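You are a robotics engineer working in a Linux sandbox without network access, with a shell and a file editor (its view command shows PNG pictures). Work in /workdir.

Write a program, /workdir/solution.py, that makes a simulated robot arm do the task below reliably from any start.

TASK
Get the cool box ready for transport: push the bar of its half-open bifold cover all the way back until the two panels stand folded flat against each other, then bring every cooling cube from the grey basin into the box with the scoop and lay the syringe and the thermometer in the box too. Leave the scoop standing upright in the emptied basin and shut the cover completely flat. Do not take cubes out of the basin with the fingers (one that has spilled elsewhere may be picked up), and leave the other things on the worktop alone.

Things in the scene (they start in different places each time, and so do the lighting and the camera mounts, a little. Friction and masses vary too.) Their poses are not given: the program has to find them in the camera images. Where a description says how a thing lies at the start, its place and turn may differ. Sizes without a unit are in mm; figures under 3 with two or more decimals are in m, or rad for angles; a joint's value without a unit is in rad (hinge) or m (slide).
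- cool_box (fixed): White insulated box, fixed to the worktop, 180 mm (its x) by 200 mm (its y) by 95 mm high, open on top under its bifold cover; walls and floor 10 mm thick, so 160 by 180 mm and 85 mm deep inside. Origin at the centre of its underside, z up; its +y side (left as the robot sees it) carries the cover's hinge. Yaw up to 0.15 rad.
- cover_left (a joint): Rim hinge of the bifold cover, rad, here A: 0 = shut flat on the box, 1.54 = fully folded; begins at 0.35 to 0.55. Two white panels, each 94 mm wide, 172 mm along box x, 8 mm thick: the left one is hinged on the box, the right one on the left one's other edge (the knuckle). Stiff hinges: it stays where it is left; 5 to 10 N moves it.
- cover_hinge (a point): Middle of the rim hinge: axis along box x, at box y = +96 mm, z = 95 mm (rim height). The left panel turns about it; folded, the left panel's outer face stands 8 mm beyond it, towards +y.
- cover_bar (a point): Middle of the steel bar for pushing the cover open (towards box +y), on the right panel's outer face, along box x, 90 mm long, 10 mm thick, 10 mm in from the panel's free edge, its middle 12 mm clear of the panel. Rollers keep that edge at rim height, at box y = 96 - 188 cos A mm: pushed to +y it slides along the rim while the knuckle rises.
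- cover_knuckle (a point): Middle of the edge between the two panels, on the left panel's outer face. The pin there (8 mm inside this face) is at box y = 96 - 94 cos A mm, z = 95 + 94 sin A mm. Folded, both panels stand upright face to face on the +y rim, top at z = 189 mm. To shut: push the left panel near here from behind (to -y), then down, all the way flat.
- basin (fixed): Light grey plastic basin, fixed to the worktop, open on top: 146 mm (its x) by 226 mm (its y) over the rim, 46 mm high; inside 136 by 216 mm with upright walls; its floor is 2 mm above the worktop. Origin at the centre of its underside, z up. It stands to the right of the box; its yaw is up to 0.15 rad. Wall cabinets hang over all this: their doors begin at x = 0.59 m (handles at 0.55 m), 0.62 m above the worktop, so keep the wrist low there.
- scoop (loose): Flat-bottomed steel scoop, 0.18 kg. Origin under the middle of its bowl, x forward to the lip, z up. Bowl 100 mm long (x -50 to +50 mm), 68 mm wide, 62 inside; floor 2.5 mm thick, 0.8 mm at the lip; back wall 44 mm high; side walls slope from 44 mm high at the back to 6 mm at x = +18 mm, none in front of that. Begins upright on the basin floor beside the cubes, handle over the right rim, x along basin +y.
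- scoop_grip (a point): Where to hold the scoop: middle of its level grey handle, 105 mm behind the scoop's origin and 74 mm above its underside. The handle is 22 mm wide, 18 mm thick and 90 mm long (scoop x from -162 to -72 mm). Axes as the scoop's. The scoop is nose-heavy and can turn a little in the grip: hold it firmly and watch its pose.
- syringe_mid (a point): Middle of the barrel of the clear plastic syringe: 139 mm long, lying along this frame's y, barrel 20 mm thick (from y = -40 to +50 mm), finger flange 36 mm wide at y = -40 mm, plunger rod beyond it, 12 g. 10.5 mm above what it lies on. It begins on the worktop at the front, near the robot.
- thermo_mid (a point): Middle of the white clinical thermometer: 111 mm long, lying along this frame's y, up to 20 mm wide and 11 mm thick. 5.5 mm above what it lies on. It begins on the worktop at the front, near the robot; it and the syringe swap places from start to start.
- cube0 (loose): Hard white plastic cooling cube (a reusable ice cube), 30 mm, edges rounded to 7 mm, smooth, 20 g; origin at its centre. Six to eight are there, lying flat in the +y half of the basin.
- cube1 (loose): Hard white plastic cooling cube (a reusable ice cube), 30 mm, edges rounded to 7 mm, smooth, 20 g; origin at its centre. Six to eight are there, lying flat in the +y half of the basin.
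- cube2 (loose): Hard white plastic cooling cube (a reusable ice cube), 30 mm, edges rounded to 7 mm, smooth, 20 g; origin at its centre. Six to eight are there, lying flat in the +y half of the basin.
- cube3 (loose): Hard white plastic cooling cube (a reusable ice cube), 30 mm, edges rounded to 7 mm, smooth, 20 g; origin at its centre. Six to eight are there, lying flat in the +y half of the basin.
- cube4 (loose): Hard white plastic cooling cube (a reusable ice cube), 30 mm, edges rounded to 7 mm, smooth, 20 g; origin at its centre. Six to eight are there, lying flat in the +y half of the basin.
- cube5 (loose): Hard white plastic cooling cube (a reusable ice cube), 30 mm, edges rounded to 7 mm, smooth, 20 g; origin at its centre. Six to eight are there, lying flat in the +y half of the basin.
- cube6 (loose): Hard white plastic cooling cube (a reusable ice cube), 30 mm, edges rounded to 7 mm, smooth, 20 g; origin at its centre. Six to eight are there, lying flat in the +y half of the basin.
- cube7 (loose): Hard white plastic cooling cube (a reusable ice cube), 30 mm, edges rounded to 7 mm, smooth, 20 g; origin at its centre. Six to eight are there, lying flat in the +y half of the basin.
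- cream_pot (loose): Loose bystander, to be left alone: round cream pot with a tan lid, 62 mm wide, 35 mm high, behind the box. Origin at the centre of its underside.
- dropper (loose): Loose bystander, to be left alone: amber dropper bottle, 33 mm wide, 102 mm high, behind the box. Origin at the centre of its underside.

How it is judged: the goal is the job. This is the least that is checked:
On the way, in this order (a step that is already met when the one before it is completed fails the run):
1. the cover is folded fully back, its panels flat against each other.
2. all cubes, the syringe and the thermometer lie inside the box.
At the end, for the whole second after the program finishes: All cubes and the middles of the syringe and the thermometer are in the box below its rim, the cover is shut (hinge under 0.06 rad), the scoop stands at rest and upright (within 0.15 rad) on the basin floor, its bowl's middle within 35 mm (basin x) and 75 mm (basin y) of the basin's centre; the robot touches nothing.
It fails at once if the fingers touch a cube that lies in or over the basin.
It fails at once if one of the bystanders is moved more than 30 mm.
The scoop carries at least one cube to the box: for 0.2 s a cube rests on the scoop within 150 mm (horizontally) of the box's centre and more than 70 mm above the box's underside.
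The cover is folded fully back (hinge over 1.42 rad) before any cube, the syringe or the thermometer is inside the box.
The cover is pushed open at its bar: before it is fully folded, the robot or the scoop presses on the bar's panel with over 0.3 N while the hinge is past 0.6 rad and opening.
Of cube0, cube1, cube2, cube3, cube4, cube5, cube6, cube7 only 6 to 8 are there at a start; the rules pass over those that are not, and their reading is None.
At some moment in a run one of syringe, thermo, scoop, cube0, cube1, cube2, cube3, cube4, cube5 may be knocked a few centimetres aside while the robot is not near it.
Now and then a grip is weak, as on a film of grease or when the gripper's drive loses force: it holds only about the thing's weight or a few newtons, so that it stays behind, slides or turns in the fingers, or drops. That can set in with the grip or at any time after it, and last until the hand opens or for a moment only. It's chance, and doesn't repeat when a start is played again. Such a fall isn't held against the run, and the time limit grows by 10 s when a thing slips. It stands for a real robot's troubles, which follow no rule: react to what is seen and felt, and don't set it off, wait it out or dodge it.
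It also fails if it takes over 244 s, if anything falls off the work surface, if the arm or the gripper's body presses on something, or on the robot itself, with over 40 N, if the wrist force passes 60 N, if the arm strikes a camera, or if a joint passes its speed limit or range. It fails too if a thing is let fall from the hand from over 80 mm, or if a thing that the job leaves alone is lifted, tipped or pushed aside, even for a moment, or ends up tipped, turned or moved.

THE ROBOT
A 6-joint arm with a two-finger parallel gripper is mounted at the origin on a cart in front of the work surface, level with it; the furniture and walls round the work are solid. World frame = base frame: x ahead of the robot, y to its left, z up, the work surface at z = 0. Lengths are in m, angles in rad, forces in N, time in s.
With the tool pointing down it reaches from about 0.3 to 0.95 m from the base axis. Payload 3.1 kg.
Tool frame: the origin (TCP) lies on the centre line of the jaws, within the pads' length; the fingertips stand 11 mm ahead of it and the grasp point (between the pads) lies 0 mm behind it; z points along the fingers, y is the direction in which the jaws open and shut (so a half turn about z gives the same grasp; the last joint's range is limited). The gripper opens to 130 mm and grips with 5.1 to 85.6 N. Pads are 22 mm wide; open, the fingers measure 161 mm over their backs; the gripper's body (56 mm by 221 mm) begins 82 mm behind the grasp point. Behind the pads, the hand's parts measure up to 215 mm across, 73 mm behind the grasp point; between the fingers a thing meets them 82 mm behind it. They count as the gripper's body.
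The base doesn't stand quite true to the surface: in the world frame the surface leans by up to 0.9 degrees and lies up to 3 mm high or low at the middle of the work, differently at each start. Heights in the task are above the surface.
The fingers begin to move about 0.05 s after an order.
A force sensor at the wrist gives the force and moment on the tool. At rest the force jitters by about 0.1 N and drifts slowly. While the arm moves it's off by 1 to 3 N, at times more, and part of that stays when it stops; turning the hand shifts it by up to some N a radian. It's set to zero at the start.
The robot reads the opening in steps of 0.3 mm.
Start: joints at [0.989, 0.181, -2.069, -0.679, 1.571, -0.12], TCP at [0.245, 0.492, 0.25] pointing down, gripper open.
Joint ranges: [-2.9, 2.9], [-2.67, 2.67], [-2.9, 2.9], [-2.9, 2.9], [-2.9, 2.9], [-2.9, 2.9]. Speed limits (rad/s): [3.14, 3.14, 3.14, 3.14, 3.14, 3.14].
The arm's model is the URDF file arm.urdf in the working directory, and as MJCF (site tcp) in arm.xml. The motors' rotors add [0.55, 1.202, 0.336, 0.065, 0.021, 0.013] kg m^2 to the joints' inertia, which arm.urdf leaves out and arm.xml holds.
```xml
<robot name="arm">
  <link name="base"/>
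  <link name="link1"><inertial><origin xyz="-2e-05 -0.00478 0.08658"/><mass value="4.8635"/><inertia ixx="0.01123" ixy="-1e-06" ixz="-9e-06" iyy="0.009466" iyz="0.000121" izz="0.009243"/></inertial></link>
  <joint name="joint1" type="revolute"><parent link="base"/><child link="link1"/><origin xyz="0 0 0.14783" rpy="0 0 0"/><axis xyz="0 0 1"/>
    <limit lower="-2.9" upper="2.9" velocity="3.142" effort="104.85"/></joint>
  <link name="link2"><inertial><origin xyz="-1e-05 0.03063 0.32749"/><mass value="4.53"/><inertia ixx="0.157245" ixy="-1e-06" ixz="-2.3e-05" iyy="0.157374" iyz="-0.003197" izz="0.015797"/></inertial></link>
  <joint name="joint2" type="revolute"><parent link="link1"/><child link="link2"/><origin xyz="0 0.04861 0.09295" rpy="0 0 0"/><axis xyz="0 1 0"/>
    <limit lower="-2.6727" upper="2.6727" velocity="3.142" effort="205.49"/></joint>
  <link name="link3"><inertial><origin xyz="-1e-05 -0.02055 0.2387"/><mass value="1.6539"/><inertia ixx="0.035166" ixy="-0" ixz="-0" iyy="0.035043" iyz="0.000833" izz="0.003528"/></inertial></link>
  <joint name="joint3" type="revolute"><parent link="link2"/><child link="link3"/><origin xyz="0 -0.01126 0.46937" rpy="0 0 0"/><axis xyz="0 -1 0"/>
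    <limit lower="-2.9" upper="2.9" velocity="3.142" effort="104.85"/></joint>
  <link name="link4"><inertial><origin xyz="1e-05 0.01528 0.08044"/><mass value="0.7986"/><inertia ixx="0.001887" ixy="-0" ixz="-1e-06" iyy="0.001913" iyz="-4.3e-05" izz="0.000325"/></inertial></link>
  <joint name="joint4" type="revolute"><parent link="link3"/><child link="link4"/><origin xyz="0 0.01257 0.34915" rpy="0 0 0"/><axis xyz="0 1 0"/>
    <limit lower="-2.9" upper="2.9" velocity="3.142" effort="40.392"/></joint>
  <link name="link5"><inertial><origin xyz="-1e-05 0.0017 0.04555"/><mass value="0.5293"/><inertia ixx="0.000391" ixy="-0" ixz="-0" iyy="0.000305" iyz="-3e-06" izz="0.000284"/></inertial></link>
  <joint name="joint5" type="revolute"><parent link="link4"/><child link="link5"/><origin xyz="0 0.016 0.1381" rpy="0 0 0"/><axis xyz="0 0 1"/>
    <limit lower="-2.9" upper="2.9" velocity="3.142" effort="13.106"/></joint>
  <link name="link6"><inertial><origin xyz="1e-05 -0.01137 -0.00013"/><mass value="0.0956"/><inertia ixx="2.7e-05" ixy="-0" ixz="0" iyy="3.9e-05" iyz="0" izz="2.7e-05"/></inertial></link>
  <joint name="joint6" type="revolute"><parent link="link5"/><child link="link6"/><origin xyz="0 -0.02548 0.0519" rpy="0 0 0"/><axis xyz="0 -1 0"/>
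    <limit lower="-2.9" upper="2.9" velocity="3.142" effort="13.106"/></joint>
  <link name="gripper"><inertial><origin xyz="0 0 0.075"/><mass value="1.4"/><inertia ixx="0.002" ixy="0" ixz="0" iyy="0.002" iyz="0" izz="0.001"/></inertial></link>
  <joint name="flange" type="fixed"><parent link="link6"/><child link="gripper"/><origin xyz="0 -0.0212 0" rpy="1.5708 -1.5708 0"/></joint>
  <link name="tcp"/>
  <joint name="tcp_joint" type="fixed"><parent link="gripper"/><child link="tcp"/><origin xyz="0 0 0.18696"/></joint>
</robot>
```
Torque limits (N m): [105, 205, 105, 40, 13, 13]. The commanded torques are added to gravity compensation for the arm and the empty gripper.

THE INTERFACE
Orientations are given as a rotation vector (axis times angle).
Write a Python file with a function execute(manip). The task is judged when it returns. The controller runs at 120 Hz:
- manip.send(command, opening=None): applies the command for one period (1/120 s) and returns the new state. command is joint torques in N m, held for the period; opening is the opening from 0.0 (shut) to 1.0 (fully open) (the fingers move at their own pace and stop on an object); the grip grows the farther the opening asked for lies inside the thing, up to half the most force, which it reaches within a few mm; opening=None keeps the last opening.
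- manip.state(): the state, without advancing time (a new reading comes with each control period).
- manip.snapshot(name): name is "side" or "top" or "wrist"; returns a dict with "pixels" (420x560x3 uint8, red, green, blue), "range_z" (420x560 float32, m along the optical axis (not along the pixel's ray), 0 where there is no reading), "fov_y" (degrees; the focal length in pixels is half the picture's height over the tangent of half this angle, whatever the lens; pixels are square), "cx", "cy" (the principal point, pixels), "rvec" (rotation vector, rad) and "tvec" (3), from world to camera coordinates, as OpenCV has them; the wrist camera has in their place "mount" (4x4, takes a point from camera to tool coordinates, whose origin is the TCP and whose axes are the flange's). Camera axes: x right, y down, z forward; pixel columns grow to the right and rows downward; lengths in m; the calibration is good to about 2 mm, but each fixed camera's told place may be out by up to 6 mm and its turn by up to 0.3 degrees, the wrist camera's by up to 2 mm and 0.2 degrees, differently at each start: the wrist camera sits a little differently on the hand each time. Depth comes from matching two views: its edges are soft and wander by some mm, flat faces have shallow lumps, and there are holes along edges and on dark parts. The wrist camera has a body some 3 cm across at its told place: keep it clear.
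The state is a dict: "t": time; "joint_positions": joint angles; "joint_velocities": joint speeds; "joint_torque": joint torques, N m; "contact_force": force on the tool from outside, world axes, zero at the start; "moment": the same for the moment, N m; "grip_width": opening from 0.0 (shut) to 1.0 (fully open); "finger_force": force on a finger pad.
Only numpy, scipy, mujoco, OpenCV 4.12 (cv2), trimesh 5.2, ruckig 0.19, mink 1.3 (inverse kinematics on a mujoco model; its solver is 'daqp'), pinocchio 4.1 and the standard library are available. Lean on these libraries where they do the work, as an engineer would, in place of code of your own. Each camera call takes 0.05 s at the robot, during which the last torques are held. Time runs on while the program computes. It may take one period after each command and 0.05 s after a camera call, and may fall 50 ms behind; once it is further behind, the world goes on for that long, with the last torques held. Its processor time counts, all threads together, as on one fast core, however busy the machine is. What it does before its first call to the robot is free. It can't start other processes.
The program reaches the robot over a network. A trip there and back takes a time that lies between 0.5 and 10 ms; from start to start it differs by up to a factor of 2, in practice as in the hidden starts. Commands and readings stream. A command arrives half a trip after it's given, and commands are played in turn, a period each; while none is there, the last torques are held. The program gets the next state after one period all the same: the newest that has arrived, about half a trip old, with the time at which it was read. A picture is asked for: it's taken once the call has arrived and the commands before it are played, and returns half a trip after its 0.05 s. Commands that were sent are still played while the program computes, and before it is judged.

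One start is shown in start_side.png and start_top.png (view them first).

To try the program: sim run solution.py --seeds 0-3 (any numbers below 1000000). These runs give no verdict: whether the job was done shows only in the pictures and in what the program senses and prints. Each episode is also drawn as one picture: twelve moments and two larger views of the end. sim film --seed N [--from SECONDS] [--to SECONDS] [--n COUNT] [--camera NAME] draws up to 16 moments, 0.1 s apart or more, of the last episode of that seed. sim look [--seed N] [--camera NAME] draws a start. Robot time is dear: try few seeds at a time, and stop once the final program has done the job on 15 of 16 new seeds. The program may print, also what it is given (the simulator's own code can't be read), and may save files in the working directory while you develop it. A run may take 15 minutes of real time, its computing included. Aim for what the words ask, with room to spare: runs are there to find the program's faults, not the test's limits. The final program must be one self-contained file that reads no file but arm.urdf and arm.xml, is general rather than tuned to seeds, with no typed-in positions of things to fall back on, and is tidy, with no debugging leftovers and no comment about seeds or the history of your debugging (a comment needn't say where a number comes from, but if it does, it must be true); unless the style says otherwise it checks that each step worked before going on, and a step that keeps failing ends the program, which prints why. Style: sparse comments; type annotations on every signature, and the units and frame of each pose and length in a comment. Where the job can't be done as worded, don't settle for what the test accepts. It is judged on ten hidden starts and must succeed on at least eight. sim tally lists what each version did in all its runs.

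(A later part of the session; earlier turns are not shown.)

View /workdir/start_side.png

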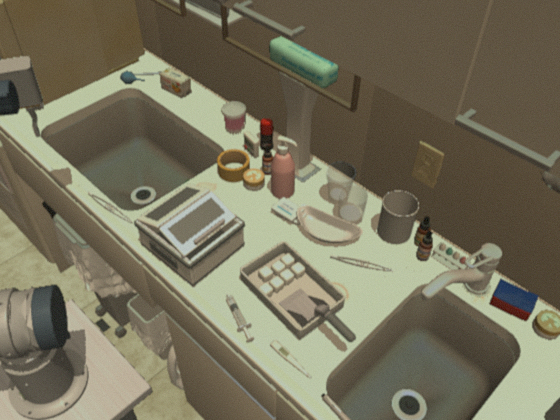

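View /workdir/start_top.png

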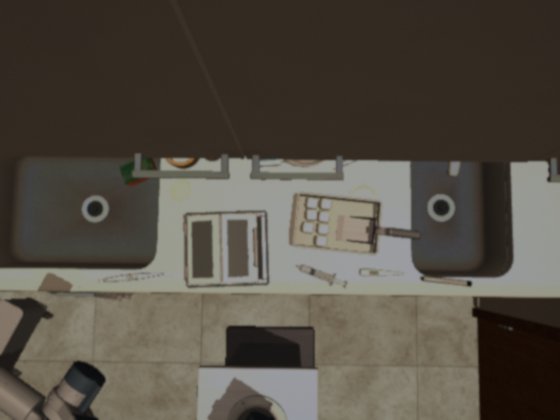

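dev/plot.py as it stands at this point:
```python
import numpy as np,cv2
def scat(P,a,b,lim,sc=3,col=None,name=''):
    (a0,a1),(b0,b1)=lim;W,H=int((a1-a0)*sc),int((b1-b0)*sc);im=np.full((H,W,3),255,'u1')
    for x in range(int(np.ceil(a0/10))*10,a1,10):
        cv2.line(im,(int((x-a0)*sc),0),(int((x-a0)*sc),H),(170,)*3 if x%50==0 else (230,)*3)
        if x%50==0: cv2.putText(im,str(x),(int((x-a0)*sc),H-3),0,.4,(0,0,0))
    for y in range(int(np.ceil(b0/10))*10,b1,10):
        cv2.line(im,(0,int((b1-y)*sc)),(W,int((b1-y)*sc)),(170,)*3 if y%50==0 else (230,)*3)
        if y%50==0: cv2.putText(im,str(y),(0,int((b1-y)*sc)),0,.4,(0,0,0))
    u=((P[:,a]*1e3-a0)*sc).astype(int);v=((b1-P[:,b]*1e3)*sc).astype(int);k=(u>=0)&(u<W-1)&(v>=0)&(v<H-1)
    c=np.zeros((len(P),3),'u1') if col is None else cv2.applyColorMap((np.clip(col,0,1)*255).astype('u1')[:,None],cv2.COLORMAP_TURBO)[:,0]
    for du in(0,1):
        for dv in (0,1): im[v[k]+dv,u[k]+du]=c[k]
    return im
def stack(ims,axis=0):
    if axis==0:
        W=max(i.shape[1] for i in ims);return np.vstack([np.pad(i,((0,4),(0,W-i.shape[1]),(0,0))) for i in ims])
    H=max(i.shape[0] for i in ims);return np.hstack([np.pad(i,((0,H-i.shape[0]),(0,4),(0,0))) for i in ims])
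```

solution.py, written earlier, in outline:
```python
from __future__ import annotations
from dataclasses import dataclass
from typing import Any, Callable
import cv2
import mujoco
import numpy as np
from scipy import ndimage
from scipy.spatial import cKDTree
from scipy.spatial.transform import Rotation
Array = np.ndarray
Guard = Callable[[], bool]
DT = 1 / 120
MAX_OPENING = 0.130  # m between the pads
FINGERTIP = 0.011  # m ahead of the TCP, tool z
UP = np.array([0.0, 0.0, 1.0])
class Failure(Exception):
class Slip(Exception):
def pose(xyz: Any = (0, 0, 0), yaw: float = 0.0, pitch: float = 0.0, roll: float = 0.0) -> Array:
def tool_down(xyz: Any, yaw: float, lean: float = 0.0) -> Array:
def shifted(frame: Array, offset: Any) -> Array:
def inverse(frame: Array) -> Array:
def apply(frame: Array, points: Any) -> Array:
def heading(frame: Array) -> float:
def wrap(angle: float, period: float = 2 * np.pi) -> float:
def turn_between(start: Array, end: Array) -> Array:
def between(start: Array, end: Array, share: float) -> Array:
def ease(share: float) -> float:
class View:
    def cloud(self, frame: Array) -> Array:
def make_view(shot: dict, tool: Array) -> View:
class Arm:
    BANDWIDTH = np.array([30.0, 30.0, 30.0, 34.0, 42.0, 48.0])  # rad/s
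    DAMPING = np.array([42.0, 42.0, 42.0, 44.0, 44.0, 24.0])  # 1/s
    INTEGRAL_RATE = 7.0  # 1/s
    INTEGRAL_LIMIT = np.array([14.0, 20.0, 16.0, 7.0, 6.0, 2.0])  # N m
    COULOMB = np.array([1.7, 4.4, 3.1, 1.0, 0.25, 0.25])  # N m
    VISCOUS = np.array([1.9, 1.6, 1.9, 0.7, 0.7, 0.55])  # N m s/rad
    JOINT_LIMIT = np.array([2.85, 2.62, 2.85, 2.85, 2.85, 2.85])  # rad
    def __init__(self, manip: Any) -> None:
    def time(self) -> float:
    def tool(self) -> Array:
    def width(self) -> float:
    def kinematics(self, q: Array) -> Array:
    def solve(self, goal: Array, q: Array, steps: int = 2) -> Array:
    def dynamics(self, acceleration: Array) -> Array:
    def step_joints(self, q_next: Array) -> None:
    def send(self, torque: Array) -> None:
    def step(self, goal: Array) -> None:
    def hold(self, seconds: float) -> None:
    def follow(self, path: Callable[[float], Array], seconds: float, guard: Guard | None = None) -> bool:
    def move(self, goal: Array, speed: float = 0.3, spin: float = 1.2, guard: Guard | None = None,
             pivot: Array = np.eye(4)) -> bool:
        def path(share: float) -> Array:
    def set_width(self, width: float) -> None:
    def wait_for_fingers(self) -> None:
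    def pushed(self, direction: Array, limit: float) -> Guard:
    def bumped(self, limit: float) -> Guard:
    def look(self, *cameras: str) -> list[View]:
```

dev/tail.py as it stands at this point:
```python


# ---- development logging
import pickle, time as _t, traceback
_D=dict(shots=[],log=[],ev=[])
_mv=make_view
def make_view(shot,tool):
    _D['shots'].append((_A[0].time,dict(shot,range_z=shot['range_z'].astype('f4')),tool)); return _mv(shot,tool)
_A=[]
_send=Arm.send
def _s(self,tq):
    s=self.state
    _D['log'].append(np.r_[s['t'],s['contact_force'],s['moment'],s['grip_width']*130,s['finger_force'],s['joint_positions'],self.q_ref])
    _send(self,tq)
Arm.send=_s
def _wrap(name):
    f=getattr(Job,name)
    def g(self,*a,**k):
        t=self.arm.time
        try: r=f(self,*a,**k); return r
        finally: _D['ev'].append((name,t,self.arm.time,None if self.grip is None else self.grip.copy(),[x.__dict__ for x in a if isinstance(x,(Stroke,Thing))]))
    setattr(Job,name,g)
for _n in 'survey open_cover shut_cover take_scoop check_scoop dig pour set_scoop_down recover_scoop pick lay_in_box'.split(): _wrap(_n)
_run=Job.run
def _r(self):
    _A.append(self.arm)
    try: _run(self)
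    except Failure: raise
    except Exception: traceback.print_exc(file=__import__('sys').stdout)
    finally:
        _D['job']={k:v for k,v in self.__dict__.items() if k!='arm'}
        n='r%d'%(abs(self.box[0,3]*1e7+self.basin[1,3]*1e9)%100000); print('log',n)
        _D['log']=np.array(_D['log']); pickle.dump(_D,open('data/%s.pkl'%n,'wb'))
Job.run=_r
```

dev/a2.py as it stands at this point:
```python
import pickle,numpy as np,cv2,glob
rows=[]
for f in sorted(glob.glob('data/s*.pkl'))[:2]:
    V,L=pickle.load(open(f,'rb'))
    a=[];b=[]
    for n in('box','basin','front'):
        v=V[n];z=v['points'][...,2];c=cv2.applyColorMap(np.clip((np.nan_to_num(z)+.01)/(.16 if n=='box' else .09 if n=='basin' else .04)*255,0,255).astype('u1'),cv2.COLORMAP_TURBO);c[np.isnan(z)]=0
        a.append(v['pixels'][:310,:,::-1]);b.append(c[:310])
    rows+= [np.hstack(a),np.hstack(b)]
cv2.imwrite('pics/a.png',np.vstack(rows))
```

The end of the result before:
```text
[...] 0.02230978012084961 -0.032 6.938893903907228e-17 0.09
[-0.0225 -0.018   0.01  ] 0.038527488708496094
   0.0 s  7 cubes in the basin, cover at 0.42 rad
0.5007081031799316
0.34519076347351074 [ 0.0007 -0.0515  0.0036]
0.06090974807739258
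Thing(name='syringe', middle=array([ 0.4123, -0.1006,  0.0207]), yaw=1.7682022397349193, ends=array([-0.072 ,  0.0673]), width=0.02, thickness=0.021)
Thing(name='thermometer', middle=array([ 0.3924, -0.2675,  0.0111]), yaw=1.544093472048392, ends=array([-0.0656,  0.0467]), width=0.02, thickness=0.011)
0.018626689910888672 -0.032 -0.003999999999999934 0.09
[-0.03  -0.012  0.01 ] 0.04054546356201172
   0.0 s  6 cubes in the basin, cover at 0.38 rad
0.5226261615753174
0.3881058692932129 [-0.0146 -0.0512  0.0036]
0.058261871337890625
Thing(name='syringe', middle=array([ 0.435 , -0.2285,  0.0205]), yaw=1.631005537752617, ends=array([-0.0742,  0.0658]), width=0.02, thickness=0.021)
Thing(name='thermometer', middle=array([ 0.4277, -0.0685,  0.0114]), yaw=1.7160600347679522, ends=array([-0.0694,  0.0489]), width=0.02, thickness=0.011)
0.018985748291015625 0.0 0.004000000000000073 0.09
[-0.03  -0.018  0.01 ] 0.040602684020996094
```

```bash
cd /workdir; rm data/p0.pkl; time sim run dev/logged.py --seeds 1
```

```text
seed 1: stopped at 92.53 s: the program stopped with an error, or used up its computing time (92.53 s, 2.79 s of it while the program computed)
  peaks (forces smoothed over 0.04 s; joint_speed as a share of its limit): {'wrist_N': 19.65, 'joint_speed': 0.6}
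  printed:
    Traceback (most recent call last):
      File "/workdir/dev/logged.py", line 1278, in execute
        job.arm.hold(0.3)
        ~~~~~~~~~~~~^^^^^
      File "/workdir/dev/logged.py", line 220, in hold
        self.step_joints(self.q_ref)
        ~~~~~~~~~~~~~~~~^^^^^^^^^^^^
      File "/workdir/dev/logged.py", line 205, in step_joints
        self.send(torque + spring + self.integral + friction)
        ~~~~~~~~~^^^^^^^^^^^^^^^^^^^^^^^^^^^^^^^^^^^^^^^^^^^^
      File "/workdir/dev/logged.py", line 1292, in _s
        _D['log'].append(np.r_[s['t'],s['contact_force'],s['moment'],s['grip_width']*130,s['finger_force'],s['joint_positions'],self.q_ref])
        ^^^^^^^^^^^^^^^^
    AttributeError: 'numpy.ndarray' object has no attribute 'append'
       4.6 s  7 cubes in the basin, cover at 0.42 rad
      13.1 s  cover pushed back to 1.49 rad
      26.1 s  scooped 4 of 7 cubes
      39.3 s  scooped 3 of 3 cubes
      63.7 s  thermometer laid in the box
      78.4 s  syringe laid in the box
      92.5 s  cover pushed shut to 0.01 rad
    log r96664
      92.5 s  done
seed 1 drawn, picture: /workdir/pics/film_5_1.png
1 run

real	2m20.061s
user	0m0.037s
sys	0m0.001s
```

```bash
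cd /workdir; wc -l dev/part*; sed -i "s/_D\['log'\]=np.array(_D\['log'\]); pickle.dump(_D,/pickle.dump(dict(_D,log=np.array(_D['log'])),/" dev/tail.py
cat > dev/lg.py <<'E'
import pickle,sys
sys.path[:0]=['.','dev'];from solution import *;from plot import stack
np.set_printoptions(precision=3,suppress=True,linewidth=160)
D=pickle.load(open('data/%s.pkl'%sys.argv[1],'rb'));L=D['log']
t0,t1=(float(sys.argv[2]),float(sys.argv[3])) if len(sys.argv)>2 else (0,L[-1,0])
for n,a,b,g,x in D['ev']:
    if b<t0 or a>t1: continue
    print('%-15s %6.1f %6.1f'%(n,a,b),'' if g is None else (turn_between(USUAL_GRIP,g),apply(g,HANDLE)*1e3),[{k:v for k,v in y.items() if k not in('frame',)} for y in x] or '')
L=L[(L[:,0]>=t0)&(L[:,0]<=t1)]
class M:
    def state(s): return dict(joint_positions=np.zeros(6))
A=Arm(M());T=np.array([A.kinematics(q) for q in L[:,9:15]]);R=np.array([A.kinematics(q) for q in L[:,15:21]])
def pl(Y,lo,hi,name,st):
    im=np.full((220,1800,3),255,'u1');X=(L[:,0]-t0)/(t1-t0)*1799
    for t in np.arange(np.ceil(t0),t1,1 if t1-t0<40 else 5): x=int((t-t0)/(t1-t0)*1799);cv2.line(im,(x,0),(x,220),(220,)*3);cv2.putText(im,'%d'%t,(x,215),0,.4,(0,0,0))
    for y in np.arange(np.ceil(lo/st)*st,hi,st): v=int((hi-y)/(hi-lo)*219);cv2.line(im,(0,v),(1800,v),(220,)*3);cv2.putText(im,'%.3g'%round(y,6),(0,v),0,.4,(0,0,0))
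    for y,c in zip(Y.T,[(0,0,255),(0,160,0),(255,0,0)]): cv2.polylines(im,[np.c_[X,(hi-y)/(hi-lo)*219].astype('i4')],False,c)
    cv2.putText(im,name,(50,15),0,.5,(0,0,0));return im
cv2.imwrite('pics/a.png',stack([pl(L[:,1:4],-20,20,'F',5),pl(np.einsum('nij,ni->nj',T[:,:3,:3],L[:,4:7]),-2,2,'M tool',.5),pl(L[:,7:9],0,60,'width,ff',10),pl((T-R)[:,:3,3]*1e3,-4,4,'err',1),pl(T[:,:3,3],-.45,.65,'tcp',.1)]))
S=[(t,s) for t,s,_ in D['shots'] if t0<=t<=t1 and 'mount' in s][:24];ims=[]
for t,s in S: im=np.ascontiguousarray(s['pixels'][:305,60:500,::-1]);cv2.putText(im,'%.1f'%t,(5,20),0,.7,(0,255,255),2);ims.append(im)
if ims: cv2.imwrite('pics/b.png',stack([stack(ims[i:i+4],1) for i in range(0,len(ims),4)]))
E
python dev/lg.py r96664 13 50
```

View /workdir/pics/film_5_1.png

View /workdir/pics/a.png

View /workdir/pics/b.png

```text
  282 dev/part1_arm.py
  369 dev/part2_see.py
  628 dev/part3_job.py
 1279 total
open_cover         4.6   13.1  
check_scoop       17.8   18.1 (array([-0.004, -0.022,  0.016]), array([ 4.762, -2.017,  1.352])) 
take_scoop        13.1   18.1 (array([-0.004, -0.022,  0.016]), array([ 4.762, -2.017,  1.352])) 
check_scoop       18.9   19.1 (array([-0.009, -0.02 ,  0.012]), array([ 4.758, -1.989,  1.378])) 
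check_scoop       19.9   20.2 (array([-0.003, -0.023,  0.013]), array([ 4.797, -1.613,  0.715])) 
check_scoop       25.8   26.1 (array([-0.005, -0.025,  0.011]), array([ 4.488, -1.817,  0.987])) 
dig               19.1   26.1 (array([-0.005, -0.025,  0.011]), array([ 4.488, -1.817,  0.987])) [{'lane': np.float64(-0.032), 'start': np.float64(-0.003999999999999934), 'behind': [(np.float64(-0.108), 0.046)]}]
check_scoop       30.0   30.2 (array([-0.002, -0.052, -0.003]), array([ 4.639, -2.064,  0.745])) 
pour              26.1   31.0 (array([-0.002, -0.052, -0.003]), array([ 4.639, -2.064,  0.745])) 
check_scoop       32.0   32.3 (array([-0.01 , -0.05 , -0.001]), array([ 4.305, -2.808,  0.885])) 
check_scoop       33.2   33.5 (array([-0.002, -0.052, -0.   ]), array([ 4.397, -2.397,  0.958])) 
check_scoop       39.0   39.3 (array([ 0.003, -0.046, -0.004]), array([ 4.584, -1.787,  0.782])) 
dig               32.3   39.3 (array([ 0.003, -0.046, -0.004]), array([ 4.584, -1.787,  0.782])) [{'lane': np.float64(0.032), 'start': np.float64(6.938893903907228e-17), 'behind': [(np.float64(-0.108), 0.046)]}]
check_scoop       43.3   43.5 (array([ 0.003, -0.061, -0.005]), array([ 4.579, -1.663,  0.881])) 
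pour              39.3   44.2 (array([ 0.003, -0.061, -0.005]), array([ 4.579, -1.663,  0.881])) 
check_scoop       45.2   45.4 (array([-0.007, -0.06 ,  0.002]), array([ 4.171, -2.682,  0.934])) 
set_scoop_down    45.4   48.7
```

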